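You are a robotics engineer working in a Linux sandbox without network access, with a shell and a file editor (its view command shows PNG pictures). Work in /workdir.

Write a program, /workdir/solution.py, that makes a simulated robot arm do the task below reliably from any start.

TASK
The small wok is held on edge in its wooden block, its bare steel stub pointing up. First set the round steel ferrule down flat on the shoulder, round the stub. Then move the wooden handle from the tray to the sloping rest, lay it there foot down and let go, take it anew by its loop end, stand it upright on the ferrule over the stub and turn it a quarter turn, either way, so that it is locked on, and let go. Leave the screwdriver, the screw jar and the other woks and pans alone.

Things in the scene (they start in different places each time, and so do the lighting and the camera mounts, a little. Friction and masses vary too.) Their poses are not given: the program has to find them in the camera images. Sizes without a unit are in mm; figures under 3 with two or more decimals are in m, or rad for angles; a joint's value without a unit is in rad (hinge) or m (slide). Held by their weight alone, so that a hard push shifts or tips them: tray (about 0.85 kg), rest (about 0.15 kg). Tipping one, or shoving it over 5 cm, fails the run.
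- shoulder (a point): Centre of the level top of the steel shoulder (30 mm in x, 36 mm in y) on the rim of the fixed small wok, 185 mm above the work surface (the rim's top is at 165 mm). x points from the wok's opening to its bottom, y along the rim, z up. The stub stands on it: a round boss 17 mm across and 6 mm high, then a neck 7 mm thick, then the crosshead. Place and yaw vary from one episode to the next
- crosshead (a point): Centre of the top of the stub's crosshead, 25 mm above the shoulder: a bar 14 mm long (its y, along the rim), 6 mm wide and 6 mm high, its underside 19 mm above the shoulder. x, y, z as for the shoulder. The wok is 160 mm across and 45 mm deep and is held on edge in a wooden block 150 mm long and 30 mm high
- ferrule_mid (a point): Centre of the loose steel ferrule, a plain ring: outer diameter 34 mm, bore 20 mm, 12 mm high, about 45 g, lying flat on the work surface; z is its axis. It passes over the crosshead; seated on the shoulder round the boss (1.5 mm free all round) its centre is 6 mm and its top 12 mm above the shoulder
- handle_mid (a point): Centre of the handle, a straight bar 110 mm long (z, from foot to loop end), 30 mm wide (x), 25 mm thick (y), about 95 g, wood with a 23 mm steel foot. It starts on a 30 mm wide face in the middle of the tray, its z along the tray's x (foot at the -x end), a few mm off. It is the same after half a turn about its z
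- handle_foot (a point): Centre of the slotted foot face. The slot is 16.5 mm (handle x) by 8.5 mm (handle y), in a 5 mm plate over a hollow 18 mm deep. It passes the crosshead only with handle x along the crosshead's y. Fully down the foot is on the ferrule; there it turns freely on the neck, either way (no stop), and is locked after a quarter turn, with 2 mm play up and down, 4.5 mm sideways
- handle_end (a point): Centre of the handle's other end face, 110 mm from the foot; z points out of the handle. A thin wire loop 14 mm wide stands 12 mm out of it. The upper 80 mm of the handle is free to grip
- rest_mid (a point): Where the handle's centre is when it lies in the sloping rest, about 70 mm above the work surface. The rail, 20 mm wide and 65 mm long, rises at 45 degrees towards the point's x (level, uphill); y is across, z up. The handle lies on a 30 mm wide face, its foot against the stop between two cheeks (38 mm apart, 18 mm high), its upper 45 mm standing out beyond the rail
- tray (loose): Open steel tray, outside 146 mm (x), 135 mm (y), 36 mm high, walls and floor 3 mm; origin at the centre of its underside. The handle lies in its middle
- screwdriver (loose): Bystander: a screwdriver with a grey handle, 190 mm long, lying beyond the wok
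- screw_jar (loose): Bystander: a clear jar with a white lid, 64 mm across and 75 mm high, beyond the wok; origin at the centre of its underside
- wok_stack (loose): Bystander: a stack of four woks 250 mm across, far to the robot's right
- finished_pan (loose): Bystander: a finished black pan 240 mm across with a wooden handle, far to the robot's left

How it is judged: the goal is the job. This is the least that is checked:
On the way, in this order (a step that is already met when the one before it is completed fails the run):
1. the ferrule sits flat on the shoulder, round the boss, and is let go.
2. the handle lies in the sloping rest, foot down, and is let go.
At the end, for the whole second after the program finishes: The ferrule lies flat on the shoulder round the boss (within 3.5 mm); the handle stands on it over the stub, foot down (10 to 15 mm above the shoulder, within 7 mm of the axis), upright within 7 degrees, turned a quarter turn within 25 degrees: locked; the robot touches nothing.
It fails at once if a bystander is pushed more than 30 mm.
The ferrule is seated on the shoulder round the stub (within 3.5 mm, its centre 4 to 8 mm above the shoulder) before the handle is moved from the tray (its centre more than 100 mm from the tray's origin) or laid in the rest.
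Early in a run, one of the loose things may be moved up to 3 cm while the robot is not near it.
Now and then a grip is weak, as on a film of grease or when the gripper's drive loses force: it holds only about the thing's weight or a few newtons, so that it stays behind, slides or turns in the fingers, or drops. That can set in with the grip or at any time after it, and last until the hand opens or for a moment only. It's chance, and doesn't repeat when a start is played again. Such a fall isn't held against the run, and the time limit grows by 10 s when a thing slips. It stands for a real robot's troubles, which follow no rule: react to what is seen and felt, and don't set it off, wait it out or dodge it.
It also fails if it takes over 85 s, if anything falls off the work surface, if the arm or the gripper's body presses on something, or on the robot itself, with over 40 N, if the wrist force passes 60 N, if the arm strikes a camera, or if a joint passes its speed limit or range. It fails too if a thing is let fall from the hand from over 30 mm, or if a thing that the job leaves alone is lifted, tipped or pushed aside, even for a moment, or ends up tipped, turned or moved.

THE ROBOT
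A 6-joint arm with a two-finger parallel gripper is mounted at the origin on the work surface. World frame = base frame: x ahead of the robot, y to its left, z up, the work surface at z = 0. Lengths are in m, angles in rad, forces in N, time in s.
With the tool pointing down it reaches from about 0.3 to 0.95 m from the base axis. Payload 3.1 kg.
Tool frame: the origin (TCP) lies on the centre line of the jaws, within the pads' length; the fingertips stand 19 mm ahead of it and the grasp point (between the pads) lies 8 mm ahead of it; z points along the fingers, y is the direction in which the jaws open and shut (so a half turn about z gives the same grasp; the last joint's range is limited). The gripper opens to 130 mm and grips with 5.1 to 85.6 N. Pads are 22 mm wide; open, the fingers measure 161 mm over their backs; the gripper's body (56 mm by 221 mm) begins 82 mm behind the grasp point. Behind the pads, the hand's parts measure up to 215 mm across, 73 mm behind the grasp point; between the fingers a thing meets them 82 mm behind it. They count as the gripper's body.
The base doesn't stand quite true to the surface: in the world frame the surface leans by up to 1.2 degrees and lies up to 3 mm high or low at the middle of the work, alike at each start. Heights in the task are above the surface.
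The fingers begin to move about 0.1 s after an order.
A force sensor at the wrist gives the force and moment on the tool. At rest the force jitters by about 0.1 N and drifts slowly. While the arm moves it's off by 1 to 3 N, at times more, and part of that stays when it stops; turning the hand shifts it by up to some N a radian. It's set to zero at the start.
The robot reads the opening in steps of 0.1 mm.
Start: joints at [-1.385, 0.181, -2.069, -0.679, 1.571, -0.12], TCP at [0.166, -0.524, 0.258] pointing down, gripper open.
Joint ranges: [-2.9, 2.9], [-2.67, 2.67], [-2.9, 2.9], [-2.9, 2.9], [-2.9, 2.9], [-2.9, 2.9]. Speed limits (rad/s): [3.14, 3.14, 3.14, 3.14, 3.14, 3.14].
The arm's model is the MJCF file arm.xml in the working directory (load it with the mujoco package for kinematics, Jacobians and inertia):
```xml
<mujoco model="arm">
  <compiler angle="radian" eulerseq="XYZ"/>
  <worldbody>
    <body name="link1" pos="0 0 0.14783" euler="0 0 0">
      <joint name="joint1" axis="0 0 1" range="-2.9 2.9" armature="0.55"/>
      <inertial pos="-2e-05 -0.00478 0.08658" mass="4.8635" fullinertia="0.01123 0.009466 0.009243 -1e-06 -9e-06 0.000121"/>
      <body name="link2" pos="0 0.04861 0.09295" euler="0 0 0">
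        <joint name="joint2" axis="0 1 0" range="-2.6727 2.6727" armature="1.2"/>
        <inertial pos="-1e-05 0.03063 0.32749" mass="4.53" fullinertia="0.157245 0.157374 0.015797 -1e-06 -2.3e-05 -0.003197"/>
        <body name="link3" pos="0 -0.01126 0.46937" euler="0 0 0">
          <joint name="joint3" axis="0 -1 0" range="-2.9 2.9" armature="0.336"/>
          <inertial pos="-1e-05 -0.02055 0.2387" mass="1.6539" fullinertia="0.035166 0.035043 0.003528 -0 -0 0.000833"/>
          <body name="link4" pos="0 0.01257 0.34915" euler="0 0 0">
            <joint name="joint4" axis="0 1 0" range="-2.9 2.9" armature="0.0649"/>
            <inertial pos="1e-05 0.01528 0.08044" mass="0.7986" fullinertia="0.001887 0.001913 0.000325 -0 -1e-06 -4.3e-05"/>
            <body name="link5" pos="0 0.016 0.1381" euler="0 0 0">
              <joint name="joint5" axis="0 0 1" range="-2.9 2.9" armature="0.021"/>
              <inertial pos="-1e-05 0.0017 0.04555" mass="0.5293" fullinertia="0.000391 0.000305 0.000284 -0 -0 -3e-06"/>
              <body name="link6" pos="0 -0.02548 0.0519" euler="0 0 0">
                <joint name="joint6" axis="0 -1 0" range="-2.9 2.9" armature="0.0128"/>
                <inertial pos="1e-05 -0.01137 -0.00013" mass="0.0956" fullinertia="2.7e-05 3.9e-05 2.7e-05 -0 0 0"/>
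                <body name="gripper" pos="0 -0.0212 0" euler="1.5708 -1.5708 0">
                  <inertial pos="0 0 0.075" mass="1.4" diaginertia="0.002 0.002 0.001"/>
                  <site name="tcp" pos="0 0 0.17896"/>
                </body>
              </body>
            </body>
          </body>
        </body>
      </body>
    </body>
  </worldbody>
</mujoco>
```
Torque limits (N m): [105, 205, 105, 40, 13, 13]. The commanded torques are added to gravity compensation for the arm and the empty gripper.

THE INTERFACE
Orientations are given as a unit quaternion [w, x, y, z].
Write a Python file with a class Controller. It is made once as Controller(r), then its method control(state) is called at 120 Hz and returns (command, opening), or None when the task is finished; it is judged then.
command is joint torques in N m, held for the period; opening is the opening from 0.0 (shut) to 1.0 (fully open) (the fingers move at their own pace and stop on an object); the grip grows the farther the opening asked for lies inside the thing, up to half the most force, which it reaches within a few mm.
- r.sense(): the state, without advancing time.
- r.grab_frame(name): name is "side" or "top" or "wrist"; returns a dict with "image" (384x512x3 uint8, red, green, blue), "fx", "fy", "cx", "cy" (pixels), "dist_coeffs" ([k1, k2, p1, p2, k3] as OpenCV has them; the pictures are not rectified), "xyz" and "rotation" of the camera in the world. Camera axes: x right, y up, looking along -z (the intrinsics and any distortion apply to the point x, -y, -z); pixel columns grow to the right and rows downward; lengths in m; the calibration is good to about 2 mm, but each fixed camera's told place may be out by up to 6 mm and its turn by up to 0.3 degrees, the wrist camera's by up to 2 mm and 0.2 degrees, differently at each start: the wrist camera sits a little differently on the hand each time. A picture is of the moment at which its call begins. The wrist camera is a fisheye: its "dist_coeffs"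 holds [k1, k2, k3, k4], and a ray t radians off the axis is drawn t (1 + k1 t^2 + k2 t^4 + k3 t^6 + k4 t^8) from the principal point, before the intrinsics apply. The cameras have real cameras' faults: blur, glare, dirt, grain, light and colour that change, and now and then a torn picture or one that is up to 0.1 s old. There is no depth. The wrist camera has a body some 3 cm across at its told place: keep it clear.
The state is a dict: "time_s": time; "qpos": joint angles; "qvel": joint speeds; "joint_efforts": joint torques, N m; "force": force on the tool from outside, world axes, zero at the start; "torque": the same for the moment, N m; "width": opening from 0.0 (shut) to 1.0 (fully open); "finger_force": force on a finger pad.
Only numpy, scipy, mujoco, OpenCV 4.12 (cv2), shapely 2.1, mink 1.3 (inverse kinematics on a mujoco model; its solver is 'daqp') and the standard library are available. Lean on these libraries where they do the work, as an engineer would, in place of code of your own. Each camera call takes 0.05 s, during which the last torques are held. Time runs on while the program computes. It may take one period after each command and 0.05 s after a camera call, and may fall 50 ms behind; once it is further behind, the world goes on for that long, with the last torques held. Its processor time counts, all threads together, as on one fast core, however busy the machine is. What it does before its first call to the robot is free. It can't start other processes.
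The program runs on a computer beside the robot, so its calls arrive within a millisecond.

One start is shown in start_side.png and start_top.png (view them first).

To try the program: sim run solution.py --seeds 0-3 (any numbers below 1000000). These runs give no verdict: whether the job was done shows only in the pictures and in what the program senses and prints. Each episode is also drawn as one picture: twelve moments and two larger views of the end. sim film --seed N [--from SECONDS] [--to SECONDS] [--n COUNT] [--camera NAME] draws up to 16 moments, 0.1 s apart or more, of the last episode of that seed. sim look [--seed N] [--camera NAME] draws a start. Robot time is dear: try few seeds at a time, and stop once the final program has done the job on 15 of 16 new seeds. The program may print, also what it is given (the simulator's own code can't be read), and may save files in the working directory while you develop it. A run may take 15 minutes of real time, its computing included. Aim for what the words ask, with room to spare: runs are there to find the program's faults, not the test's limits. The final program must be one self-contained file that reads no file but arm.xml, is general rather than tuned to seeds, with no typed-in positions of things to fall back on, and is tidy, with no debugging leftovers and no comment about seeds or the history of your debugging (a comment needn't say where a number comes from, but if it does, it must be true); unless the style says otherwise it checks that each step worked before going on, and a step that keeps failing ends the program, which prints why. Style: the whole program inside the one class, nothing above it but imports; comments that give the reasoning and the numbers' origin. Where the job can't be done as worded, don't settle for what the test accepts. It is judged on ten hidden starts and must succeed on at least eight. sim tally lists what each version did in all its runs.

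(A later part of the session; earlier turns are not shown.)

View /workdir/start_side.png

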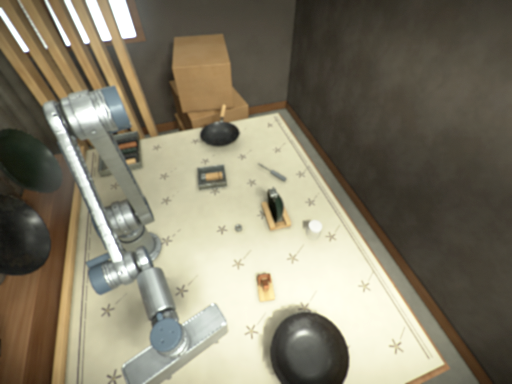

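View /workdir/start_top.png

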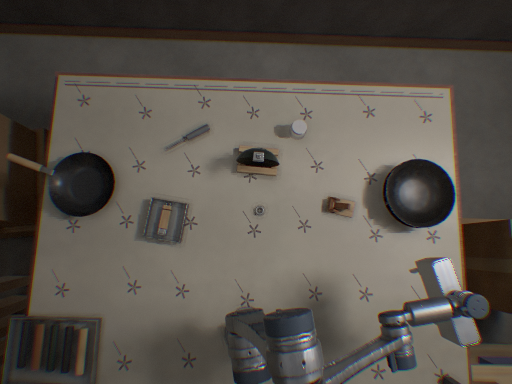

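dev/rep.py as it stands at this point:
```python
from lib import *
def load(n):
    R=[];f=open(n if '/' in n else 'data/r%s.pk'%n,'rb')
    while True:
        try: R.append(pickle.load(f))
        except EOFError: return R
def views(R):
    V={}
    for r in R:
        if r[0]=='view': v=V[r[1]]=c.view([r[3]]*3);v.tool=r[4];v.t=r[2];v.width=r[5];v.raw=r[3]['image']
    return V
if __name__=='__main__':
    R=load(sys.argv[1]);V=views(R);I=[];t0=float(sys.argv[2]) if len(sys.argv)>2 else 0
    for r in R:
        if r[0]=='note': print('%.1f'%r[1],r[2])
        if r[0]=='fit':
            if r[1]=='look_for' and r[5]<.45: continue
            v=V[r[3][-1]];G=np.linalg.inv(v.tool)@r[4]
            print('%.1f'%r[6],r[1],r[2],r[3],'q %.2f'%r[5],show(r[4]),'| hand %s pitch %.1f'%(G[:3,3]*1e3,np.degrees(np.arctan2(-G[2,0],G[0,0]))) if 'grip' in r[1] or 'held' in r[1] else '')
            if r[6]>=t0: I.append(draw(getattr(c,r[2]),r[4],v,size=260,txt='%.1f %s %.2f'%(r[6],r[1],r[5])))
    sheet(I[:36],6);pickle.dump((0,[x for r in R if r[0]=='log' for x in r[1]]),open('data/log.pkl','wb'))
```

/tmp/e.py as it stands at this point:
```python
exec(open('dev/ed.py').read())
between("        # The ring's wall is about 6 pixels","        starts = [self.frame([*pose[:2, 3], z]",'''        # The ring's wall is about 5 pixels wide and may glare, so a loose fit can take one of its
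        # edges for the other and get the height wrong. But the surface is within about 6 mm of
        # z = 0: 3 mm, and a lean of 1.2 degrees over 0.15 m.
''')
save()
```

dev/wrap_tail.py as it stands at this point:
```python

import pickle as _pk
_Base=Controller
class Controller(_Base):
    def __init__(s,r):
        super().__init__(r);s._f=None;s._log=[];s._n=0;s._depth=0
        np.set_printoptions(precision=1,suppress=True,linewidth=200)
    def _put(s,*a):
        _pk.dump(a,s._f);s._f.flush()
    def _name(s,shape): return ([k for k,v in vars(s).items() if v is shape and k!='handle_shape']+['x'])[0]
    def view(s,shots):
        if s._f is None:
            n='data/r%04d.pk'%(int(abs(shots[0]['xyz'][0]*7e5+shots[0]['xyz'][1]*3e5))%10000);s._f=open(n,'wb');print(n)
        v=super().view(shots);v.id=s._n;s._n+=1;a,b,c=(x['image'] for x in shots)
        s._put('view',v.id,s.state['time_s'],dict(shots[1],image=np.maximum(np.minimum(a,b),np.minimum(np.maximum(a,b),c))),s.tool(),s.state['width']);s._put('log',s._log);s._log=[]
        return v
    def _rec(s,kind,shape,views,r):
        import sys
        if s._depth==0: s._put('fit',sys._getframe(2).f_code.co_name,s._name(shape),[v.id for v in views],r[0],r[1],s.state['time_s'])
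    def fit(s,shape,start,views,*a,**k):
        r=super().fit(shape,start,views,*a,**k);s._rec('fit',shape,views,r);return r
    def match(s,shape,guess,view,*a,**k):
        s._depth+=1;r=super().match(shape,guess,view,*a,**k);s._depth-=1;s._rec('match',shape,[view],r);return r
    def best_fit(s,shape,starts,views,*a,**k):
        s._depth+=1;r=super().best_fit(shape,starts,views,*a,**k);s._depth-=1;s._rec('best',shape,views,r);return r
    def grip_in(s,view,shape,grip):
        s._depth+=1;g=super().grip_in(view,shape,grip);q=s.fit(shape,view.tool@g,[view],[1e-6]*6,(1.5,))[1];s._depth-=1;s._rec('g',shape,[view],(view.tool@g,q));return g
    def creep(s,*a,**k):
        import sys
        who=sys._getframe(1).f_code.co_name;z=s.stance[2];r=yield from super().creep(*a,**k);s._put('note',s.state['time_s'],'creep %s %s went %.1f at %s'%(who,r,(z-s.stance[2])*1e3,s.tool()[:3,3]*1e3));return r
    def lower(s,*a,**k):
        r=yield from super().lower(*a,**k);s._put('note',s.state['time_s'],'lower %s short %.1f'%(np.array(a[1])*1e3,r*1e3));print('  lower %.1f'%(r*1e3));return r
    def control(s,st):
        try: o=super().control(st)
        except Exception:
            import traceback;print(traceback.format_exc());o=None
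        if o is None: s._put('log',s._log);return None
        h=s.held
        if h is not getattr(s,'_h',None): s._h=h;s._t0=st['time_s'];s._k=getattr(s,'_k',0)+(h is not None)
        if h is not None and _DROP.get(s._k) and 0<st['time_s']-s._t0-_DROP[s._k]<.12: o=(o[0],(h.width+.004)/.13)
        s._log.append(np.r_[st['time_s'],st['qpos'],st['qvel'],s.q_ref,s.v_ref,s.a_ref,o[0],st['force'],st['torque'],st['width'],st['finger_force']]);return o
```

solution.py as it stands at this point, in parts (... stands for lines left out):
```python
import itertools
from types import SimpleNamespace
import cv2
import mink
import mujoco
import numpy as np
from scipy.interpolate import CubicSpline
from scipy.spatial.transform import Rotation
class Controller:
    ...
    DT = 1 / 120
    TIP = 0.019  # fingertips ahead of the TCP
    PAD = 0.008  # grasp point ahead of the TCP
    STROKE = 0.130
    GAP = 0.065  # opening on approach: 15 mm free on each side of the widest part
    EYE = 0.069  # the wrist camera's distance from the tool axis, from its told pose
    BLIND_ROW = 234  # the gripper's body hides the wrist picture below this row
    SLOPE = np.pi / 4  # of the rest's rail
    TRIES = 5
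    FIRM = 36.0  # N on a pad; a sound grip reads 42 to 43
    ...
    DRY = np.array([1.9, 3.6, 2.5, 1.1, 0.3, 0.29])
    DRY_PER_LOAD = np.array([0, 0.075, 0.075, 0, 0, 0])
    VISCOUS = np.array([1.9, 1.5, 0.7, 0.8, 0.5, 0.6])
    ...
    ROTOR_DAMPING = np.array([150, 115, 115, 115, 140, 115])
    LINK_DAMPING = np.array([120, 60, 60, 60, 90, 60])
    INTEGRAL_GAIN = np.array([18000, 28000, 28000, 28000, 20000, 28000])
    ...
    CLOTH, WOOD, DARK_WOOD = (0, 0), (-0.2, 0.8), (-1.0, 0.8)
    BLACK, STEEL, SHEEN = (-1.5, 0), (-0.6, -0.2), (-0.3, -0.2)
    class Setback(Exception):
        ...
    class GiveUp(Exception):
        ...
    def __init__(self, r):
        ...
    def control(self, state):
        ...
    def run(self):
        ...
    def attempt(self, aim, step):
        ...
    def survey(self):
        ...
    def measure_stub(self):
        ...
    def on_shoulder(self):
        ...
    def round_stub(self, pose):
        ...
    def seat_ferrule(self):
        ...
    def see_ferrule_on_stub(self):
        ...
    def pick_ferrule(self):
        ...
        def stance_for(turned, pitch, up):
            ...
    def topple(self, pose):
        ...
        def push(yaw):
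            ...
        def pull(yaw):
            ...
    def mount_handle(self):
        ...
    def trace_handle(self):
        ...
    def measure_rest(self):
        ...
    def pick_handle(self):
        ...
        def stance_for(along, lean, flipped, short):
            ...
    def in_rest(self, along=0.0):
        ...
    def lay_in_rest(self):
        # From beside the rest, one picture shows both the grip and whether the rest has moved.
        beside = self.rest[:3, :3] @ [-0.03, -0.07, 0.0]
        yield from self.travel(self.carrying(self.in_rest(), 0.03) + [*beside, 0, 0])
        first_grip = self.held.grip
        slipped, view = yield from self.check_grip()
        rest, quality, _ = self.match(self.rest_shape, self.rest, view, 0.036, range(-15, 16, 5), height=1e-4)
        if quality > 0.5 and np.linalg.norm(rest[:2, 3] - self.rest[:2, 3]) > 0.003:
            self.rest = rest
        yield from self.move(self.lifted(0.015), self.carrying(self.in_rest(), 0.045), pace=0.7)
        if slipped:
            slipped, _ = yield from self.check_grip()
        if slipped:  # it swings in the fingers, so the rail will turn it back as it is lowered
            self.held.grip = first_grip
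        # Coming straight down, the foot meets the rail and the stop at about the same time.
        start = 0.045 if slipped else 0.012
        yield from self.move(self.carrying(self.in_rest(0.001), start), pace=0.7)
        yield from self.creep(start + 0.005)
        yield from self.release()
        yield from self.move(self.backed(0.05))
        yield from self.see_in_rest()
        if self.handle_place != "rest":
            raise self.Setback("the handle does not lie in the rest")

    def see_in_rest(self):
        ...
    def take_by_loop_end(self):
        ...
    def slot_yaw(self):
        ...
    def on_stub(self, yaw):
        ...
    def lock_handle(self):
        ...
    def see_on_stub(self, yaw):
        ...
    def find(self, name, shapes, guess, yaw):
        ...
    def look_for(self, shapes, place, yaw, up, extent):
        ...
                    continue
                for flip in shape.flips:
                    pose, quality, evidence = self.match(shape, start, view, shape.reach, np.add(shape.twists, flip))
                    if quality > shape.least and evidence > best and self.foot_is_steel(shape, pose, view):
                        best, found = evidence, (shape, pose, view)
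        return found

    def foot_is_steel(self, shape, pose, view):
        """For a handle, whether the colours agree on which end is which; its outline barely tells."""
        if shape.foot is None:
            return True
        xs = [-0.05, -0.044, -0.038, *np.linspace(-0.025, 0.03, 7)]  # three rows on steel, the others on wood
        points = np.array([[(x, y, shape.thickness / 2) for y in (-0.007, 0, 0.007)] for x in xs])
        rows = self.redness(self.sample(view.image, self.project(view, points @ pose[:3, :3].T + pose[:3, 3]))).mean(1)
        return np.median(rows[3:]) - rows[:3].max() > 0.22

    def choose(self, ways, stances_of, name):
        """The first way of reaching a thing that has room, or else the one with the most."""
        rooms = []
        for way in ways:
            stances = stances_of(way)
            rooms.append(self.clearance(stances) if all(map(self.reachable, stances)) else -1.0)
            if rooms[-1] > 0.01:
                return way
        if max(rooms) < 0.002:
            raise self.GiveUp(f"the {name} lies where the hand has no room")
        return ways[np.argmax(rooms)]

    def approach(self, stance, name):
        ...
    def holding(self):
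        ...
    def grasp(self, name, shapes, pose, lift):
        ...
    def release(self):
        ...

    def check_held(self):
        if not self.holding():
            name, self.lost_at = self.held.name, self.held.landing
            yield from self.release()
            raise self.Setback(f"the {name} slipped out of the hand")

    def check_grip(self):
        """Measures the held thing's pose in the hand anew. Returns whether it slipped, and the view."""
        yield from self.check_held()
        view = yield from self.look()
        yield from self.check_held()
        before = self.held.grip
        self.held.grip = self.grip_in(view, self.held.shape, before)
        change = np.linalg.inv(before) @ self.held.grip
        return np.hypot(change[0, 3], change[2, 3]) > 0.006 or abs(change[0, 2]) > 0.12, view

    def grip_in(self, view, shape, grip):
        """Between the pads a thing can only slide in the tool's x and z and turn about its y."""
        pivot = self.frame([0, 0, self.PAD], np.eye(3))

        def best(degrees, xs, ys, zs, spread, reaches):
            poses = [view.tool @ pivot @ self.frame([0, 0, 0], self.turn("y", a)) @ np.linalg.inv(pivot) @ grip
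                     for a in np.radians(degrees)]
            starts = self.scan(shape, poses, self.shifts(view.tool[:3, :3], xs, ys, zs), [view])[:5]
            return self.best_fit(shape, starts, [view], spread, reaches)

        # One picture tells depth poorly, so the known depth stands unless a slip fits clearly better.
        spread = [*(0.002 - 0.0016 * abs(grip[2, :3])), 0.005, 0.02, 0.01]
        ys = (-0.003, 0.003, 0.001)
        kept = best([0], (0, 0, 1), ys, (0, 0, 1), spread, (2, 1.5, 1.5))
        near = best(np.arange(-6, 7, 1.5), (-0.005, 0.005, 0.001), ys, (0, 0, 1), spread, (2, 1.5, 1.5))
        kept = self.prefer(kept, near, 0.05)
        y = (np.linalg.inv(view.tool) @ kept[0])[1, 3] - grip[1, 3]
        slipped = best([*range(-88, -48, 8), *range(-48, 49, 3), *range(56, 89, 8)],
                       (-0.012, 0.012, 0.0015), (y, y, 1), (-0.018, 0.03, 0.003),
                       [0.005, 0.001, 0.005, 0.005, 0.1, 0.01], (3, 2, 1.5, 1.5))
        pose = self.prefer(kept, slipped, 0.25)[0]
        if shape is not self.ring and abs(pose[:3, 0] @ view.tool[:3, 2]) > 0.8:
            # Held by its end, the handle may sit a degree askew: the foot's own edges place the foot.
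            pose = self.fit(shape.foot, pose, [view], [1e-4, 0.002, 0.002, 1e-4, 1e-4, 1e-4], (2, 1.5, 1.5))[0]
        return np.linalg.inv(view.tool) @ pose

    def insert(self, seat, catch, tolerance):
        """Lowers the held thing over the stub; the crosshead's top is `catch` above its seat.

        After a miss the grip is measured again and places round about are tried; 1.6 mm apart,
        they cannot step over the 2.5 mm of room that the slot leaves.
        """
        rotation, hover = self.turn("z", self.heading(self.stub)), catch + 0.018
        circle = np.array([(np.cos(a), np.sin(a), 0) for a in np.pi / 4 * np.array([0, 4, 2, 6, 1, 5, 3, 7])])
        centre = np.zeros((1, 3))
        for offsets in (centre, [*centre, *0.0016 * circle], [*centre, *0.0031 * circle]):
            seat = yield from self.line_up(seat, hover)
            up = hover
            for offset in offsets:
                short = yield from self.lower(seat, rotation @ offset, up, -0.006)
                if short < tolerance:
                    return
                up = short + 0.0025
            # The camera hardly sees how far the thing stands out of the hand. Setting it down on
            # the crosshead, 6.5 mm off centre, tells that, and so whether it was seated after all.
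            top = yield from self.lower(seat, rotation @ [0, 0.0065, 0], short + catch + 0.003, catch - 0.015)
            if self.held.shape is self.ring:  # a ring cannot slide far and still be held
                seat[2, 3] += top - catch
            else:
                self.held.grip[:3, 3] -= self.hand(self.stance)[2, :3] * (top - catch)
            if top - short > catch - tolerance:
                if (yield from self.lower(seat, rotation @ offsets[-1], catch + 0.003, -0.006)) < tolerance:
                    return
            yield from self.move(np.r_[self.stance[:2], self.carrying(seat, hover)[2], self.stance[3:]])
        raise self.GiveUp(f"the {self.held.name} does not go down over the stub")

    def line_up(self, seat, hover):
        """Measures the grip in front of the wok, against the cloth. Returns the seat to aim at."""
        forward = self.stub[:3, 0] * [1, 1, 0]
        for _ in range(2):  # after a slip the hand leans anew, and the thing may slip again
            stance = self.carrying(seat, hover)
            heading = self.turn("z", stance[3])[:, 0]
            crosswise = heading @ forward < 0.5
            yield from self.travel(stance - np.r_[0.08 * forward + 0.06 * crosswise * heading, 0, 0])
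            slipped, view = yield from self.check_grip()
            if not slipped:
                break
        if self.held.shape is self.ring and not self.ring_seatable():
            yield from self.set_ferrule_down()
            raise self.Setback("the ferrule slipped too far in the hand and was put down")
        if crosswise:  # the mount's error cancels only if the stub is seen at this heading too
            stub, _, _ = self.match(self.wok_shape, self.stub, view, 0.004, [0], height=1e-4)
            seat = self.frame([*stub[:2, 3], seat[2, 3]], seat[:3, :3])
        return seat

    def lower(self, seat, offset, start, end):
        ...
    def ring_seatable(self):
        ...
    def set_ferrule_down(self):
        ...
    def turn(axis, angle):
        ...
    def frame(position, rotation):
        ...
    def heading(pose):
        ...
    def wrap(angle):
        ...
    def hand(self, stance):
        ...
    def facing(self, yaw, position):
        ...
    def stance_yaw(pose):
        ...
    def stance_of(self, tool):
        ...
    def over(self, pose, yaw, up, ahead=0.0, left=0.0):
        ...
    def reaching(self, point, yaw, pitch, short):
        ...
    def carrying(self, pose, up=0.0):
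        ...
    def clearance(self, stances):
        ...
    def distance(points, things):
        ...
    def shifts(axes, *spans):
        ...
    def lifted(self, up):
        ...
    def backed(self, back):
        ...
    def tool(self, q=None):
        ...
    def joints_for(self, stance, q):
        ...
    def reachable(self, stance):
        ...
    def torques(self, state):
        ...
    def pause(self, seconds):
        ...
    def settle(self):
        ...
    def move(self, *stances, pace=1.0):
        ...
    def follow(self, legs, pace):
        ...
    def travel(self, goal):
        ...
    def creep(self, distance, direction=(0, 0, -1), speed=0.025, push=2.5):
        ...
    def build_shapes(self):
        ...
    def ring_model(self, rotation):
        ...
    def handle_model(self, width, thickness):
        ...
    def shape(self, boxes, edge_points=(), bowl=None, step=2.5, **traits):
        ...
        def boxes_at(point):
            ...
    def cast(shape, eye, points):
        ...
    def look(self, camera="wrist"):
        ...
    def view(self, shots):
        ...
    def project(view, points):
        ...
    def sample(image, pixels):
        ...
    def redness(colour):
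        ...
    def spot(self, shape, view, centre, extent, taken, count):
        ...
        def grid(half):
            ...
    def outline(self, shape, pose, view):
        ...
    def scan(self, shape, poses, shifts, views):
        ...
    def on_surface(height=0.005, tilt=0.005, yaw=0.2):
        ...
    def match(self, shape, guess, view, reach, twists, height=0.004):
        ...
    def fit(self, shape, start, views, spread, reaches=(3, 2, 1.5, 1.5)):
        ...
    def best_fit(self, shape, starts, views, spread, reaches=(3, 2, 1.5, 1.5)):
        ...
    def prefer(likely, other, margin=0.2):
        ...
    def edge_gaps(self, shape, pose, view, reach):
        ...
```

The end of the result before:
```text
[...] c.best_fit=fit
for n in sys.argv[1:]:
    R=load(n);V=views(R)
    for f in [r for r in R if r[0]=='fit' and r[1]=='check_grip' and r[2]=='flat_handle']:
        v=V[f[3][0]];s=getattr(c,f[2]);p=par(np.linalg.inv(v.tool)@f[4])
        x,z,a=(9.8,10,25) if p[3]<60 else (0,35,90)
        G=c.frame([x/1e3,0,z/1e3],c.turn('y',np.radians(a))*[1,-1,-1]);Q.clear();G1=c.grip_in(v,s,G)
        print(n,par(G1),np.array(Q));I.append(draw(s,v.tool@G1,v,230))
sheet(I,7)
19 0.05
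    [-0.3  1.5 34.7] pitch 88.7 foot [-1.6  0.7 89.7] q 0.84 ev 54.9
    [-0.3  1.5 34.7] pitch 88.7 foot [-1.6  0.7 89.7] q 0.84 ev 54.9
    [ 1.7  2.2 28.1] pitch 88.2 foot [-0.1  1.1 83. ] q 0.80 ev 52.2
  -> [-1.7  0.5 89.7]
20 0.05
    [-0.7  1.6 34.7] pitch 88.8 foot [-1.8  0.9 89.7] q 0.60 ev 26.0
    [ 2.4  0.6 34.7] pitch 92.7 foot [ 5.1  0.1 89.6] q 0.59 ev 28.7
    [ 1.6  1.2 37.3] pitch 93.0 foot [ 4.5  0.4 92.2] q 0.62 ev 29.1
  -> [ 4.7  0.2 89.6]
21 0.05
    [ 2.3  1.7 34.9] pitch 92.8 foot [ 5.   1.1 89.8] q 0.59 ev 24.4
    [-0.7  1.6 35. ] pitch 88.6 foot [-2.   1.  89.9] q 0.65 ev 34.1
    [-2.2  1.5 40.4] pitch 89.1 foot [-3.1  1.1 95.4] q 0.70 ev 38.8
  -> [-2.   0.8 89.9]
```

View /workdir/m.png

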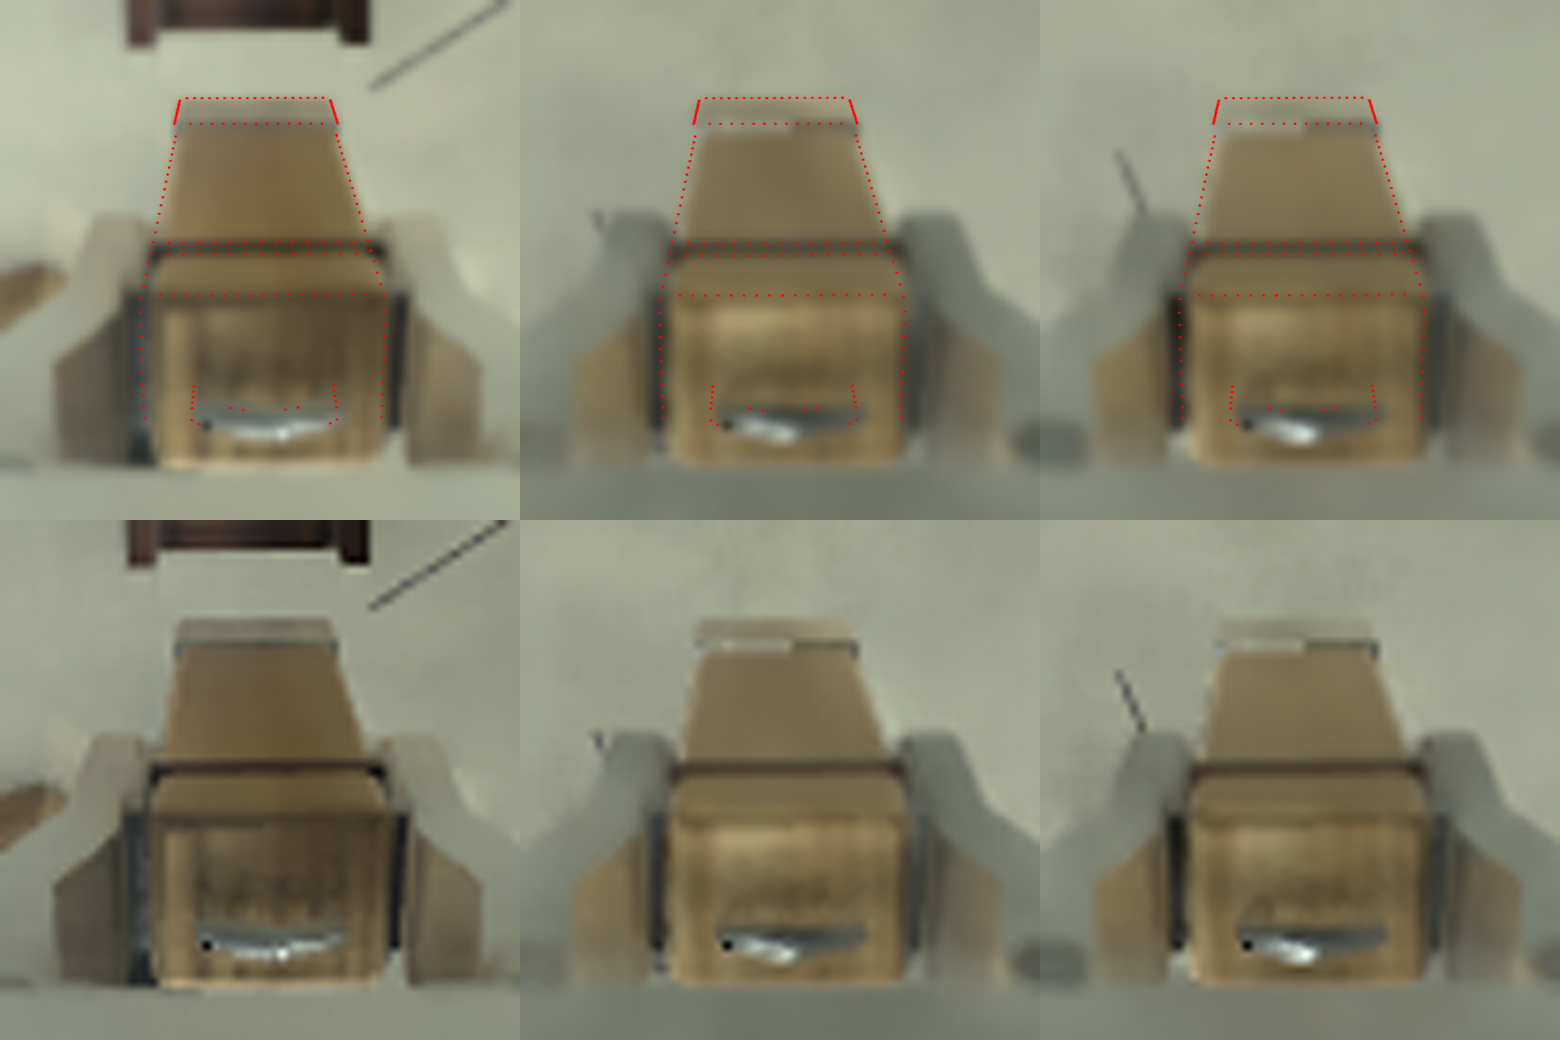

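```bash
cd /workdir && cat > dev/t26.py <<'E'
from rep import *
ids='7151 0227 4306 3952 7690 8902 2114 2066 4188 9978 9558 2862 0280 8837 3516 7973 7301 6398 8342 4850 4302 6671 4075 9048'.split()
for n in ids:
    R=load(n);V=views(R);out=''
    for f in R:
        if f[0]=='note' and f[2].startswith('lower') and f[1]>25: out+=' L%s'%f[2].split()[-1]
        if not(f[0]=='fit' and f[1] in('check_grip','check_held') and 'handle' in f[2]): continue
        v=V[f[3][0]];s=getattr(c,f[2]);P=f[4];G=np.linalg.inv(v.tool)@P
        if abs(G[2,0])<.8: continue
        side=np.sign(((v.pose[:3,3]-P[:3,3])@P[:3,:3])[2])
        dx=np.arange(-.012,.0121,.00025)
        pts=np.array([(-.032,y,side*s.thickness/2) for y in np.linspace(-.008,.008,9)])@P[:3,:3].T+P[:3,3]
        prof=c.redness(c.sample(v.image,c.project(v,pts+dx[:,None,None]*v.tool[:3,0]))).mean(1)
        d=prof[:-8]-prof[8:];i=d.argmax();w=np.clip(d-d.max()/2,0,None)
        out+=' | x %.1f edge %.1f c %.2f'%((G@[-.055,0,0,1])[0]*1e3,(w@dx[4:-4])/w.sum()*1e3,d.max())
    print(n,out)
E
python dev/t26.py
```

```text
7151  | x -2.5 edge -0.6 c 0.52 | x -3.2 edge -0.2 c 0.38
0227  | x -1.9 edge -0.9 c 0.26 | x -1.9 edge -1.6 c 0.18 L2.0
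4306  | x -1.9 edge -0.4 c 0.38 | x -2.7 edge -1.1 c 0.20
3952  | x -2.3 edge -0.6 c 0.39 | x -3.6 edge -1.1 c 0.30
7690  | x 3.7 edge -2.9 c 0.54 | x -1.7 edge -0.8 c 0.23 L4.4 L17.3 | x -2.7 edge 3.1 c 0.23 L0.1
8902  | x 3.5 edge 0.3 c 0.13 | x 2.9 edge 0.2 c 0.15
2114  | x -3.1 edge -0.1 c 0.44 | x -3.0 edge 0.2 c 0.35 L0.4
2066  | x -1.8 edge -1.0 c 0.28 | x -1.8 edge -1.0 c 0.23 L1.1
4188  | x 2.3 edge -0.6 c 0.32 | x 2.5 edge -2.2 c 0.26 L3.2
9978  | x -3.2 edge 0.1 c 0.78 | x -3.3 edge -1.6 c 0.40 L0.4
9558  | x -2.5 edge -0.5 c 0.24 | x -2.6 edge -1.4 c 0.24 L-0.1
2862  | x -1.3 edge -0.3 c 0.77 | x -1.1 edge -1.6 c 0.31 L1.3
0280  | x -0.3 edge 2.1 c 0.40 | x -0.0 edge -0.2 c 0.42 | x 0.1 edge -1.2 c 0.27 L1.4
8837  | x -2.9 edge -0.0 c 0.37 | x -3.0 edge -1.8 c 0.20 L2.4
3516  L5.8 L30.6 L0.3 | x 0.1 edge 0.4 c 0.36 | x 0.1 edge -1.3 c 0.23 L3.7
7973  | x 0.1 edge 2.0 c 0.31 | x -5.8 edge -0.5 c 0.58 | x -5.7 edge -2.3 c 0.29 L11.1 L11.4 | x -5.3 edge -2.3 c 0.29 L12.8 L12.7 L12.9 L0.1
7301  | x -0.7 edge -0.6 c 0.43 | x -1.3 edge -1.3 c 0.25 L0.4
6398  | x -0.1 edge -1.5 c 0.09 | x 0.1 edge -1.1 c 0.32 L0.3
8342  | x -0.8 edge 2.1 c 0.47 | x -2.5 edge -0.6 c 0.84 | x -2.8 edge -1.0 c 0.30 L1.2
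4850  | x -1.9 edge -0.2 c 0.80 | x -1.7 edge -1.4 c 0.38 L0.0
4302  | x -1.6 edge 1.4 c 0.53 | x -1.5 edge -1.4 c 0.31 L0.8
6671  | x -3.5 edge -0.6 c 0.34 | x -3.6 edge -1.2 c 0.32 L1.6
4075  | x 10.3 edge -1.0 c 0.51 | x -0.6 edge -0.5 c 0.45 | x -0.6 edge -1.6 c 0.40 L2.3
9048  | x -1.7 edge -1.0 c 0.24 | x 4.7 edge -4.8 c 0.14 L13.1 L13.2 | x -2.1 edge -1.4 c 0.17 L-0.3
```

```bash
cd /workdir && cp solution.py dev/v16.py && cat > /tmp/e.py <<'E'
exec(open('dev/ed.py').read())
between("    def foot_is_steel(","    def choose(",'''    def foot_is_steel(self, shape, pose, view):
        """For a handle, whether the colours agree on which end is which; its outline barely tells."""
        if shape.foot is None:
            return True
        steel = self.face_redness(shape, pose, view, (-0.05, -0.044, -0.038))
        return np.median(self.face_redness(shape, pose, view, np.linspace(-0.025, 0.03, 7))) - steel.max() > 0.22

    def face_redness(self, shape, pose, view, xs):
        """The redness at places along the handle's face that is turned to the camera."""
        z = np.copysign(shape.thickness / 2, (view.pose[:3, 3] - pose[:3, 3]) @ pose[:3, 2])
        points = np.array([[(x, y, z) for y in (-0.007, 0, 0.007)] for x in xs]) @ pose[:3, :3].T + pose[:3, 3]
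        return self.redness(self.sample(view.image, self.project(view, points))).mean(1)

''')
between("        def best(degrees, xs, ys, zs","        # One picture tells depth poorly",'''        def by_its_end(pose):
            return shape is not self.ring and abs(pose[:3, 0] @ view.tool[:3, 2]) > 0.8

        def weighed(pose, share, evidence):
            # Seen along the handle, the foot is 4 pixels long and may mirror the cloth, so that an
            # outline one foot's length out fits as well. Where the wood's colour ends settles it.
            if by_its_end(pose):
                steel, wood, middle = self.face_redness(shape, pose, view, (-0.046, -0.021, 0.0))
                evidence += WW * np.clip((wood - steel) / max(middle - min(steel, 0.0), 0.2), 0, 0.7)
            return pose, share, evidence

        def best(degrees, xs, ys, zs, spread, reaches):
            poses = [view.tool @ pivot @ self.frame([0, 0, 0], self.turn("y", a)) @ np.linalg.inv(pivot) @ grip
                     for a in np.radians(degrees)]
            starts = self.scan(shape, poses, self.shifts(view.tool[:3, :3], xs, ys, zs), [view])[:5]
            fits = [weighed(*self.best_fit(shape, [start], [view], spread, reaches)) for start in starts]
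            return max(fits, key=lambda fit: fit[2])

''')
rep('''        if shape is not self.ring and abs(pose[:3, 0] @ view.tool[:3, 2]) > 0.8:
            # Held''','''        if by_its_end(pose):
            # Held''')
save()
E
python /tmp/e.py; cat > dev/t27.py <<'E'
from rep import *
import solution
ids='7151 0227 4306 3952 7690 8902 2114 2066 4188 9978 9558 2862 0280 8837 3516 7973 7301 6398 8342 4850 4302 6671 4075 9048'.split()
for n in ids:
    R=load(n);V=views(R)
    for f in R:
        if not(f[0]=='fit' and f[1] in('check_grip','check_held') and 'handle' in f[2]): continue
        v=V[f[3][0]];s=getattr(c,f[2]);P=f[4];G=np.linalg.inv(v.tool)@P
        if abs(G[2,0])<.8: continue
        out='%s %2d log %5.1f'%(n,f[3][0],(G@[-.055,0,0,1])[0]*1e3)
        for W in (0,30):
            solution.WW=W;out+=' | '
            for a in (86,88,90,92):
                g=c.frame([(a-90)*.00047,G[1,3],G[2,3]],c.turn('y',np.radians(a))*[1,-1,-1]) if G[1,1]<0 else None
                o=c.grip_in(v,s,g);p=(o@[-.055,0,0,1])*1e3;out+='%5.1f%s'%(p[0],'*' if abs(o[2,3]-G[2,3])>.003 else ' ')
        st,wd,md=c.face_redness(s,v.tool@o,v,(-.046,-.021,0));print(out,'  %.2f %.2f %.2f r %.2f'%(st,wd,md,(wd-st)/max(md-min(st,0),.2)))
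E
python dev/t27.py
```

```text
7151 18 log  -2.5 |  -2.2  -2.2  -2.2  -2.2  |  -2.2  -2.2  -2.2  -2.2    0.19 0.90 0.98 r 0.73
7151 19 log  -3.2 |  -3.2  -3.1  10.3  10.3  |  -3.2  -3.1  -3.2  -3.2    -0.08 0.51 0.59 r 0.88
0227 19 log  -1.9 |  -1.9  -1.9  -1.9  -1.9  |  -1.9  -1.9  -1.9  -1.9    0.06 0.35 0.36 r 0.78
0227 20 log  -1.9 |  -2.0  -1.9   1.8*  4.0  |  -2.0  -1.9  -1.9  -1.9    0.18 0.42 0.48 r 0.48
4306 18 log  -1.9 |  -1.9  -1.8  -1.8  -1.8  |  -1.9  -1.8  -1.8  -1.8    0.24 0.81 0.85 r 0.67
4306 19 log  -2.7 |  -2.7  -2.8  -2.8  -2.8  |  -2.7  -2.8  -2.8  -2.8    0.25 0.60 0.64 r 0.54
3952 18 log  -2.3 |  -3.1  -3.1  -3.1  -3.1  |  -3.1  -3.1  -3.1  -3.1    0.27 0.83 0.81 r 0.69
3952 19 log  -3.6 |  -3.0  -2.9  -2.9  -2.9  |  -3.0  -2.9  -2.9  -2.9    0.26 0.54 0.59 r 0.48
7690 19 log   3.7 |  -1.8  -1.8  -1.7  -1.8  |  -1.8  -1.8  -1.7  -1.8    0.66 1.35 1.34 r 0.52
7690 20 log  -1.7 |  -1.7  -1.7  -1.7  -1.7  |  -1.7  -1.7  -1.7  -1.7    0.34 0.68 0.77 r 0.44
7690 21 log  -2.7 |  -2.8  -2.7  -2.7  -2.7  |  -2.8  -2.7  -2.7  -2.7    0.52 0.78 0.84 r 0.31
8902 18 log   3.5 |   2.9   2.9   2.9   2.9  |   2.9   2.9   2.9   2.9    0.15 0.32 0.37 r 0.45
8902 19 log   2.9 |   2.2   2.2   2.0   2.3  |   2.3   2.3   2.3   2.3    0.11 0.39 0.41 r 0.70
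2114 19 log  -3.1 |  -3.2  -3.1  -3.1  -3.1  |  -3.2  -3.1  -3.1  -3.1    -0.22 0.43 0.44 r 0.98
2114 20 log  -3.0 |  -3.0  -3.0  -3.0  -3.0  |  -3.0  -3.0  -3.0  -3.0    -0.14 0.38 0.38 r 1.00
2066 25 log  -1.8 |  -1.8  -1.8  -1.8  -1.8  |  -1.8  -1.8  -1.8  -1.8    0.36 0.78 0.89 r 0.47
2066 26 log  -1.8 |  -1.9  -1.9  -1.9   4.0  |  -1.9  -1.9  -1.9  -1.9    0.25 0.60 0.64 r 0.54
4188 19 log   2.3 |   2.2   2.3   2.4   2.3  |   2.2   2.3   2.4   2.3    0.34 0.83 0.82 r 0.60
4188 20 log   2.5 |   2.5   2.4   2.4   2.5  |   2.5   2.4   2.4   2.5    0.23 0.49 0.62 r 0.42
9978 19 log  -3.2 |  -3.2  -3.2  -3.2  -3.2  |  -3.2  -3.2  -3.2  -3.2    0.20 1.18 1.12 r 0.88
9978 20 log  -3.3 |  -3.3  -3.3  -3.2  -3.3  |  -3.3  -3.3  -3.2  -3.3    0.26 0.67 0.83 r 0.49
9558 19 log  -2.5 |  -2.4  -2.5  -2.5  -2.5  |  -2.4  -2.5  -2.5  -2.5    0.30 0.71 0.78 r 0.52
9558 20 log  -2.6 |  -2.7  -2.6  -2.6  -2.6  |  -2.7  -2.6  -2.6  -2.6    0.17 0.52 0.59 r 0.59
2862 19 log  -1.3 |  -1.3  -1.3  -1.3  -1.3  |  -1.3  -1.3  -1.3  -1.3    0.45 1.54 1.38 r 0.80
2862 20 log  -1.1 |  -1.1  -1.2  -1.1  -1.1  |  -1.2  -1.2  -1.1  -1.1    0.18 0.59 0.73 r 0.57
0280 19 log  -0.3 |  -0.3  -0.3  -0.3  -0.2  |  -0.3  -0.3  -0.3  -0.2    0.52 1.05 1.07 r 0.50
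0280 22 log  -0.0 |  -0.0  -0.0  -0.0  -0.0  |  -0.0  -0.0  -0.0  -0.0    0.31 0.93 1.02 r 0.61
0280 23 log   0.1 |   0.1   0.1   0.1   0.1  |   0.1   0.1   0.1   0.1    0.20 0.56 0.65 r 0.56
8837 24 log  -2.9 |  -2.9  -2.9  -2.9  -2.9  |  -2.9  -2.9  -2.9  -2.9    0.38 0.92 0.93 r 0.58
8837 25 log  -3.0 |  -3.0  -3.0  -3.0  -3.0  |  -3.0  -3.0  -3.0  -3.0    0.32 0.50 0.64 r 0.28
3516 28 log   0.1 |   0.1   0.1   0.1   0.1  |   0.1   0.1   0.1   0.1    0.20 0.74 0.68 r 0.78
3516 29 log   0.1 |   0.1   0.1   0.1   0.2  |   0.1   0.1   0.1   0.2    -0.10 0.23 0.35 r 0.74
7973 19 log   0.1 |   0.0   0.1   0.1   0.1  |   0.1   0.1   0.1   0.1    0.50 0.96 0.92 r 0.50
7973 27 log  -5.8 |  -5.7  -5.7  -0.5  -5.7  |  -5.7  -5.7  -5.7  -5.7    0.16 0.93 0.90 r 0.86
7973 28 log  -5.7 |  -5.7  -5.7  -5.7  -5.7  |  -9.9  -5.7  -5.7  -5.7    0.05 0.26 0.54 r 0.38
7973 29 log  -5.3 |  -5.3  -5.3  -5.3  -5.3  |  -9.4  -9.5  -9.8  -5.3    0.05 0.26 0.55 r 0.38
7301 23 log  -0.7 |  -0.7  -0.7  -0.7  -0.7  |  -0.7  -0.7  -0.7  -0.7    0.65 1.27 1.36 r 0.45
7301 24 log  -1.3 |  -1.3  -1.3  -1.2  -1.3  |  -1.3  -1.3  -0.9  -1.3    0.67 0.88 1.05 r 0.20
6398 23 log  -0.1 |  -0.2  -0.2  -0.1  -0.2  |  -0.2  -0.2  -0.1  -0.2    0.07 0.13 0.17 r 0.28
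6398 24 log   0.1 |   0.1   0.1   0.1   0.1  |   0.1   0.1   0.1   0.1    0.22 0.66 0.68 r 0.65
8342 19 log  -0.8 |  -0.6  -0.6  -0.5  -0.8  |  -0.6  -0.6  -0.5  -0.6    0.69 1.35 1.30 r 0.51
8342 31 log  -2.5 |  -2.8  -2.6  -2.8  -2.5  |  -2.8  -2.6  -2.8  -2.5    0.23 1.27 1.24 r 0.84
8342 32 log  -2.8 |  -2.8  -2.8  -2.8  -2.8  |  -2.8  -2.8  -2.8  -2.8    0.19 0.54 0.61 r 0.58
4850 22 log  -1.9 |  -1.9  -1.9  -1.9  -1.9  |  -1.9  -1.9  -1.9  -1.9    0.36 1.59 1.43 r 0.86
4850 23 log  -1.7 |  -1.7  -1.7  -1.7  -1.7  |  -1.7  -1.7  -1.7  -1.7    0.20 0.73 0.93 r 0.57
4302 19 log  -1.6 |  -1.6  -1.6  -1.5  -1.6  |  -1.6  -1.6  -1.5  -1.6    0.80 1.51 1.50 r 0.47
4302 20 log  -1.5 |  -1.5  -1.5  -1.5  -1.5  |  -1.5  -1.5  -1.5  -1.5    0.38 0.77 0.86 r 0.45
6671 19 log  -3.5 |  -3.6  -3.6  -3.6  -3.6  |  -3.6  -3.6  -3.6  -3.6    0.25 0.77 0.82 r 0.63
6671 20 log  -3.6 |  -3.6  -3.6  -3.5  -3.6  |  -3.6  -3.6  -3.5  -3.6    0.21 0.56 0.62 r 0.57
4075 22 log  10.3 |  10.3   7.8*  7.7*  7.3* |  10.3   7.8*  7.7* 10.9*   0.17 0.91 1.05 r 0.70
4075 25 log  -0.6 |  -0.7  -0.7  -0.7  -0.7  |  -0.7  -0.7  -0.7  -0.7    0.38 1.02 0.98 r 0.65
4075 26 log  -0.6 |  -4.7  -0.6  -0.6  -0.6  |  -4.7  -4.7  -4.7  -4.7    0.17 0.67 0.67 r 0.75
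9048 19 log  -1.7 |  -1.7  -1.7  -1.7  -1.7  |  -1.7  -1.7  -1.7  -1.7    0.25 0.56 0.67 r 0.46
9048 20 log   4.7 |   4.3   4.4   4.6   4.3  |  -6.4   4.4   4.6   4.3    0.17 0.31 0.53 r 0.27
9048 21 log  -2.1 |  -2.1  -2.1  -6.7  -2.1  |  -2.1  -2.1  -6.7  -2.1    0.24 0.46 0.55 r 0.40
```

```bash
cd /workdir && cp dev/v16.py solution.py && cat > dev/t28.py <<'E'
from rep import *
ids='7151 0227 4306 3952 7690 8902 2114 2066 4188 9978 9558 2862 0280 8837 3516 7973 7301 6398 8342 4850 4302 6671 4075 9048'.split()
bf=c.best_fit;Q=[]
def spy(*a,**k): r=bf(*a,**k);Q.append(r);return r
c.best_fit=spy
fx=lambda v,P:(np.linalg.inv(v.tool)@P@[-.055,0,0,1])[0]*1e3
piv=c.frame([0,0,.008],np.eye(3))
for n in ids:
    R=load(n);V=views(R);F=[]
    for f in R:
        if f[0]=='fit' and f[1] in('check_grip','check_held') and 'handle' in f[2] and abs((np.linalg.inv(V[f[3][0]].tool)@f[4])[2,0])>.8: F.append(f)
    k=max(i for i,f in enumerate(F) if f[4][2,3]<.2);f=F[k];v=V[f[3][0]];s=getattr(c,f[2])
    G=c.grip_in(v,s,np.linalg.inv(v.tool)@f[4])
    for f in F[k+1:]:
        v=V[f[3][0]];out='%s %2d first %5.1f'%(n,f[3][0],(G@[-.055,0,0,1])[0]*1e3)
        for a in (0,-4,4):
            Q.clear();c.grip_in(v,s,piv@c.frame([0,0,0],c.turn('y',np.radians(a)))@np.linalg.inv(piv)@G)
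            out+=' | kept %5.1f near %5.1f m %5.2f'%(fx(v,Q[0][0]),fx(v,Q[1][0]),(Q[1][2]-Q[0][2])/(abs(Q[0][2])+15))
            if a==0: out+=' slip m %5.2f'%((Q[2][2]-Q[0][2])/(abs(Q[0][2])+15))
        print(out)
E
python dev/t28.py
```

```text
7151 19 first  -2.2 | kept  -2.9 near  -3.0 m  0.00 slip m  0.11 | kept  -8.4 near  -2.9 m  0.46 | kept   5.1 near  10.5 m  0.27
0227 20 first  -1.9 | kept  -1.9 near   4.5 m  0.01 slip m  0.03 | kept  -8.3 near  -1.9 m  0.20 | kept   4.2 near   4.2 m -0.00
4306 19 first  -1.9 | kept  -2.3 near  -2.5 m -0.01 slip m -0.01 | kept  -7.9 near  -2.4 m  0.84 | kept   4.1 near  -2.3 m  0.10
3952 19 first  -3.1 | kept  -3.0 near  -3.0 m  0.00 slip m -0.02 | kept  -9.5 near  -3.1 m  0.36 | kept   3.3 near  -2.9 m  0.13
7690 20 first  -1.8 | kept  -1.7 near  -1.7 m  0.00 slip m  0.01 | kept  -6.2 near  -1.8 m  0.36 | kept   4.5 near  -1.7 m  0.56
7690 21 first  -1.8 | kept  -1.8 near  -1.8 m  0.00 slip m -0.00 | kept  -6.1 near  -1.9 m  0.24 | kept   4.5 near  -1.8 m  0.38
8902 19 first   2.9 | kept   2.3 near   2.3 m  0.00 slip m  0.08 | kept  -3.3 near   2.1 m  0.69 | kept   8.5 near   2.0 m  0.67
2114 20 first  -3.1 | kept  -3.3 near  -3.3 m  0.00 slip m  0.04 | kept  -9.1 near  -3.4 m  0.04 | kept   3.9 near  -3.4 m  0.31
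2066 26 first  -1.8 | kept  -1.5 near  -1.7 m  0.01 slip m  0.19 | kept  -6.1 near  -1.7 m  0.31 | kept   4.5 near  -1.6 m  0.05
4188 20 first   2.3 | kept   2.4 near   2.4 m  0.00 slip m  0.01 | kept  -5.4 near   2.4 m  0.28 | kept   8.9 near   2.4 m  0.10
9978 20 first  -3.2 | kept  -3.5 near  -3.5 m  0.00 slip m -0.00 | kept  -9.4 near  -3.4 m  0.36 | kept   3.2 near  -3.5 m  0.12
9558 20 first  -2.4 | kept  -2.5 near  -2.5 m  0.00 slip m -0.01 | kept  -7.4 near  -2.5 m  0.34 | kept   3.7 near  -2.5 m  0.09
2862 20 first  -1.3 | kept  -1.1 near  -1.3 m -0.00 slip m -0.06 | kept  -5.8 near  -1.1 m  0.40 | kept   4.7 near  -1.1 m  0.70
0280 23 first  -0.0 | kept   0.2 near   0.1 m  0.04 slip m  0.05 | kept  -4.7 near   0.2 m  0.36 | kept   6.3 near   0.2 m  0.39
8837 25 first  -2.9 | kept  -3.0 near  -3.2 m  0.01 slip m -0.01 | kept  -7.8 near  -3.1 m  0.06 | kept   3.3 near  -3.1 m  0.36
3516 29 first   0.1 | kept   0.2 near   0.1 m  0.00 slip m  0.03 | kept  -4.5 near   0.2 m  0.19 | kept   6.1 near   0.2 m  0.62
7973 28 first  -5.7 | kept  -5.6 near  -5.6 m  0.00 slip m -0.02 | kept  -9.6 near  -5.6 m  0.15 | kept   0.1 near  -5.6 m  0.40
7973 29 first  -5.7 | kept  -5.5 near  -5.5 m  0.00 slip m  0.05 | kept  -9.6 near  -5.5 m  0.07 | kept   0.1 near  -5.6 m  0.41
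7301 24 first  -0.7 | kept  -1.4 near  -1.8 m  0.25 slip m  0.22 | kept  -7.9 near  -1.7 m  0.41 | kept   5.0 near  -1.6 m  0.26
6398 24 first  -0.2 | kept   0.3 near   0.3 m -0.00 slip m  0.00 | kept  -4.4 near   0.3 m  0.45 | kept   6.5 near   0.2 m  0.33
8342 32 first  -2.5 | kept  -2.8 near  -3.0 m  0.00 slip m -0.01 | kept  -7.5 near  -2.9 m  0.38 | kept   2.5 near  -3.1 m  0.52
4850 23 first  -1.9 | kept  -1.8 near  -2.0 m  0.02 slip m  0.04 | kept  -7.9 near  -1.8 m  1.01 | kept   4.4 near  -1.7 m  0.62
4302 20 first  -1.6 | kept  -1.5 near  -1.5 m  0.00 slip m  0.02 | kept  -6.4 near  -1.4 m  0.19 | kept   4.8 near  -1.5 m  0.45
6671 20 first  -3.6 | kept  -3.4 near  -3.3 m  0.00 slip m  0.01 | kept  -8.5 near  -3.4 m  0.18 | kept   3.4 near  -3.3 m  0.25
4075 26 first  -0.7 | kept  -0.5 near  -0.5 m  0.00 slip m  0.17 | kept  -4.7 near  -0.4 m  0.03 | kept   6.4 near  -0.1 m  0.43
9048 20 first  -1.7 | kept  -1.8 near   5.0 m  0.05 slip m  0.14 | kept  -6.4 near  -1.7 m  0.08 | kept   4.8 near   4.9 m -0.01
9048 21 first  -1.7 | kept  -1.8 near  -2.2 m  0.25 slip m  0.21 | kept  -6.2 near  -2.1 m  0.19 | kept   4.9 near  -2.0 m  0.27
```

```bash
cd /workdir && cat > dev/t29.py <<'E'
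from rep import *
bf=c.best_fit;Q=[]
def spy(*a,**k): r=bf(*a,**k);Q.append(r);return r
c.best_fit=spy
ids='7151 0227 4306 3952 7690 8902 2114 2066 4188 9978 9558 2862 0280 8837 3516 7973 7301 6398 8342 4850 4302 6671 4075 9048'.split()
piv=c.frame([0,0,.008],np.eye(3));M={}
for n in ids:
    R=load(n);V=views(R)
    for f in R:
        if f[0]=='fit' and f[1]=='check_grip' and 'handle' in f[2]:
            v=V[f[3][0]];G=np.linalg.inv(v.tool)@f[4];s=getattr(c,f[2]);end=abs(G[2,0])>.8
            for name,D in (('turn10',piv@c.frame([0,0,0],c.turn('y',.17))@np.linalg.inv(piv)),('turn-25',piv@c.frame([0,0,0],c.turn('y',-.44))@np.linalg.inv(piv)),('slide12',c.frame([0,0,-.012],np.eye(3))),('none',np.eye(4))):
                Q.clear();c.grip_in(v,s,D@G);k=c.prefer(Q[0],Q[1],.05);M.setdefault((name,end),[]).append((Q[2][2]-k[2])/(abs(k[2])+15))
for k,m in sorted(M.items()): print(k,len(m),['%.2f'%x for x in np.percentile(m,[0,10,25,50,90,100])])
E
python dev/t29.py
```

```text
('none', np.False_) 56 ['-0.08', '-0.01', '0.01', '0.03', '0.15', '0.25']
('none', np.True_) 55 ['-0.06', '-0.02', '-0.01', '0.01', '0.10', '0.21']
('slide12', np.False_) 56 ['0.07', '0.11', '0.16', '0.25', '0.55', '0.73']
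('slide12', np.True_) 55 ['-0.06', '-0.01', '0.02', '0.08', '0.23', '0.82']
('turn-25', np.False_) 56 ['0.21', '0.77', '1.36', '1.78', '2.81', '3.59']
('turn-25', np.True_) 55 ['0.03', '0.41', '0.54', '0.82', '1.12', '1.42']
('turn10', np.False_) 56 ['-0.01', '0.10', '0.15', '0.21', '0.33', '0.48']
('turn10', np.True_) 55 ['-0.02', '0.13', '0.22', '0.32', '0.61', '0.90']
```

```bash
cd /workdir && cat > /tmp/e.py <<'E'
exec(open('dev/ed.py').read())
rep("    def check_grip(self):","    def check_grip(self, margin=0.05):")
rep("self.grip_in(view, self.held.shape, before)","self.grip_in(view, self.held.shape, before, margin)")
rep('''    def grip_in(self, view, shape, grip):
        """Between the pads a thing can only slide in the tool's x and z and turn about its y."""
''','''    def grip_in(self, view, shape, grip, margin):
        """The held thing's pose in the tool's frame; a nearby one must beat the known one by `margin`.

        Between the pads a thing can only slide in the tool's x and z and turn about its y.
        """
''')
rep("self.prefer(kept, near, 0.05)","self.prefer(kept, near, margin)")
rep('''        for offsets in (centre, [*centre, *0.0016 * circle], [*centre, *0.0031 * circle]):
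            seat = yield from self.line_up(seat, hover)
''','''        # Upright, the handle's foot may mirror the cloth and all but vanish, so the grip as
        # measured at the pick-up is given up only on clear evidence, or after misses.
        for radius, margin in ((0.0, 0.15), (0.0016, 0.07), (0.0031, 0.0)):
            offsets = [np.zeros(3), *radius * circle] if radius else [np.zeros(3)]
            seat = yield from self.line_up(seat, hover, margin)
''')
rep("        centre = np.zeros((1, 3))\n","")
rep('''            yield from self.move(np.r_[self.stance[:2], self.carrying(seat, hover)[2], self.stance[3:]])
''','''            print(f"{self.state['time_s']:.1f} s: the {self.held.name} stopped {short * 1e3:.0f} mm above its seat")
            yield from self.move(np.r_[self.stance[:2], self.carrying(seat, hover)[2], self.stance[3:]])
''')
rep("def line_up(self, seat, hover):","def line_up(self, seat, hover, margin):")
rep('''            slipped, view = yield from self.check_grip()
            if not slipped:''','''            slipped, view = yield from self.check_grip(margin)
            if not slipped:''')
save()
E
python /tmp/e.py; sed -i 's/def grip_in(s,view,shape,grip):/def grip_in(s,view,shape,grip,m):/; s/super().grip_in(view,shape,grip)/super().grip_in(view,shape,grip,m)/' dev/wrap_tail.py; awk 'length>120{print FNR": "length}' solution.py; sed -n '/def insert/,/def lower/p' solution.py; md5sum solution.py; sim run solution.py --seeds 103-107
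```

```text
    def insert(self, seat, catch, tolerance):
        """Lowers the held thing over the stub; the crosshead's top is `catch` above its seat.

        After a miss the grip is measured again and places round about are tried; 1.6 mm apart,
        they cannot step over the 2.5 mm of room that the slot leaves.
        """
        rotation, hover = self.turn("z", self.heading(self.stub)), catch + 0.018
        circle = np.array([(np.cos(a), np.sin(a), 0) for a in np.pi / 4 * np.array([0, 4, 2, 6, 1, 5, 3, 7])])
        # Upright, the handle's foot may mirror the cloth and all but vanish, so the grip as
        # measured at the pick-up is given up only on clear evidence, or after misses.
        for radius, margin in ((0.0, 0.15), (0.0016, 0.07), (0.0031, 0.0)):
            offsets = [np.zeros(3), *radius * circle] if radius else [np.zeros(3)]
            seat = yield from self.line_up(seat, hover, margin)
            up = hover
            for offset in offsets:
                short = yield from self.lower(seat, rotation @ offset, up, -0.006)
                if short < tolerance:
                    return
                up = short + 0.0025
            # The camera hardly sees how far the thing stands out of the hand. Setting it down on
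            # the crosshead, 6.5 mm off centre, tells that, and so whether it was seated after all.
            top = yield from self.lower(seat, rotation @ [0, 0.0065, 0], short + catch + 0.003, catch - 0.015)
            if self.held.shape is self.ring:  # a ring cannot slide far and still be held
                seat[2, 3] += top - catch
            else:
                self.held.grip[:3, 3] -= self.hand(self.stance)[2, :3] * (top - catch)
            if top - short > catch - tolerance:
                if (yield from self.lower(seat, rotation @ offsets[-1], catch + 0.003, -0.006)) < tolerance:
                    return
            print(f"{self.state['time_s']:.1f} s: the {self.held.name} stopped {short * 1e3:.0f} mm above its seat")
            yield from self.move(np.r_[self.stance[:2], self.carrying(seat, hover)[2], self.stance[3:]])
        raise self.GiveUp(f"the {self.held.name} does not go down over the stub")

    def line_up(self, seat, hover, margin):
        """Measures the grip in front of the wok, against the cloth. Returns the seat to aim at."""
        forward = self.stub[:3, 0] * [1, 1, 0]
        for _ in range(2):  # after a slip the hand leans anew, and the thing may slip again
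            stance = self.carrying(seat, hover)
            heading = self.turn("z", stance[3])[:, 0]
            crosswise = heading @ forward < 0.5
            yield from self.travel(stance - np.r_[0.08 * forward + 0.06 * crosswise * heading, 0, 0])
            slipped, view = yield from self.check_grip(margin)
            if not slipped:
                break
        if self.held.shape is self.ring and not self.ring_seatable():
            yield from self.set_ferrule_down()
            raise self.Setback("the ferrule slipped too far in the hand and was put down")
        if crosswise:  # the mount's error cancels only if the stub is seen at this heading too
            stub, _, _ = self.match(self.wok_shape, self.stub, view, 0.004, [0], height=1e-4)
            seat = self.frame([*stub[:2, 3], seat[2, 3]], seat[:3, :3])
        return seat

    def lower(self, seat, offset, start, end):
cd10753ae941ccc4b03638058ad6e491  solution.py
seed 103: ran (54.06 s, 3.04 s of it while the program computed)
  peaks (forces smoothed over 0.04 s; joint_speed as a share of its limit): {'wrist_N': 6.48, 'joint_speed': 0.67}
  printed:
    Done at 52.6 s: the handle is locked on.
seed 104: ran (52.08 s, 3.09 s of it while the program computed)
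  peaks (forces smoothed over 0.04 s; joint_speed as a share of its limit): {'wrist_N': 7.4, 'joint_speed': 0.69}
  printed:
    Done at 50.6 s: the handle is locked on.
seed 105: ran (58.49 s, 3.34 s of it while the program computed)
  peaks (forces smoothed over 0.04 s; joint_speed as a share of its limit): {'wrist_N': 8.07, 'joint_speed': 0.69}
  printed:
    13.2 s, trying to seat the ferrule: the grip on the ferrule was weak, so it was put back
    Done at 57.0 s: the handle is locked on.
seed 106: ran (53.97 s, 3.07 s of it while the program computed)
  peaks (forces smoothed over 0.04 s; joint_speed as a share of its limit): {'wrist_N': 6.82, 'joint_speed': 0.67}
  printed:
    Done at 52.5 s: the handle is locked on.
seed 107: ran (55.61 s, 3.04 s of it while the program computed)
  peaks (forces smoothed over 0.04 s; joint_speed as a share of its limit): {'wrist_N': 7.35, 'joint_speed': 0.66}
  printed:
    Done at 54.1 s: the handle is locked on.
seed 103 drawn, picture: /workdir/pics/film_41_103.png
seed 104 drawn, picture: /workdir/pics/film_41_104.png
seed 105 drawn, picture: /workdir/pics/film_41_105.png
seed 106 drawn, picture: /workdir/pics/film_41_106.png
seed 107 drawn, picture: /workdir/pics/film_41_107.png
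5 run
```

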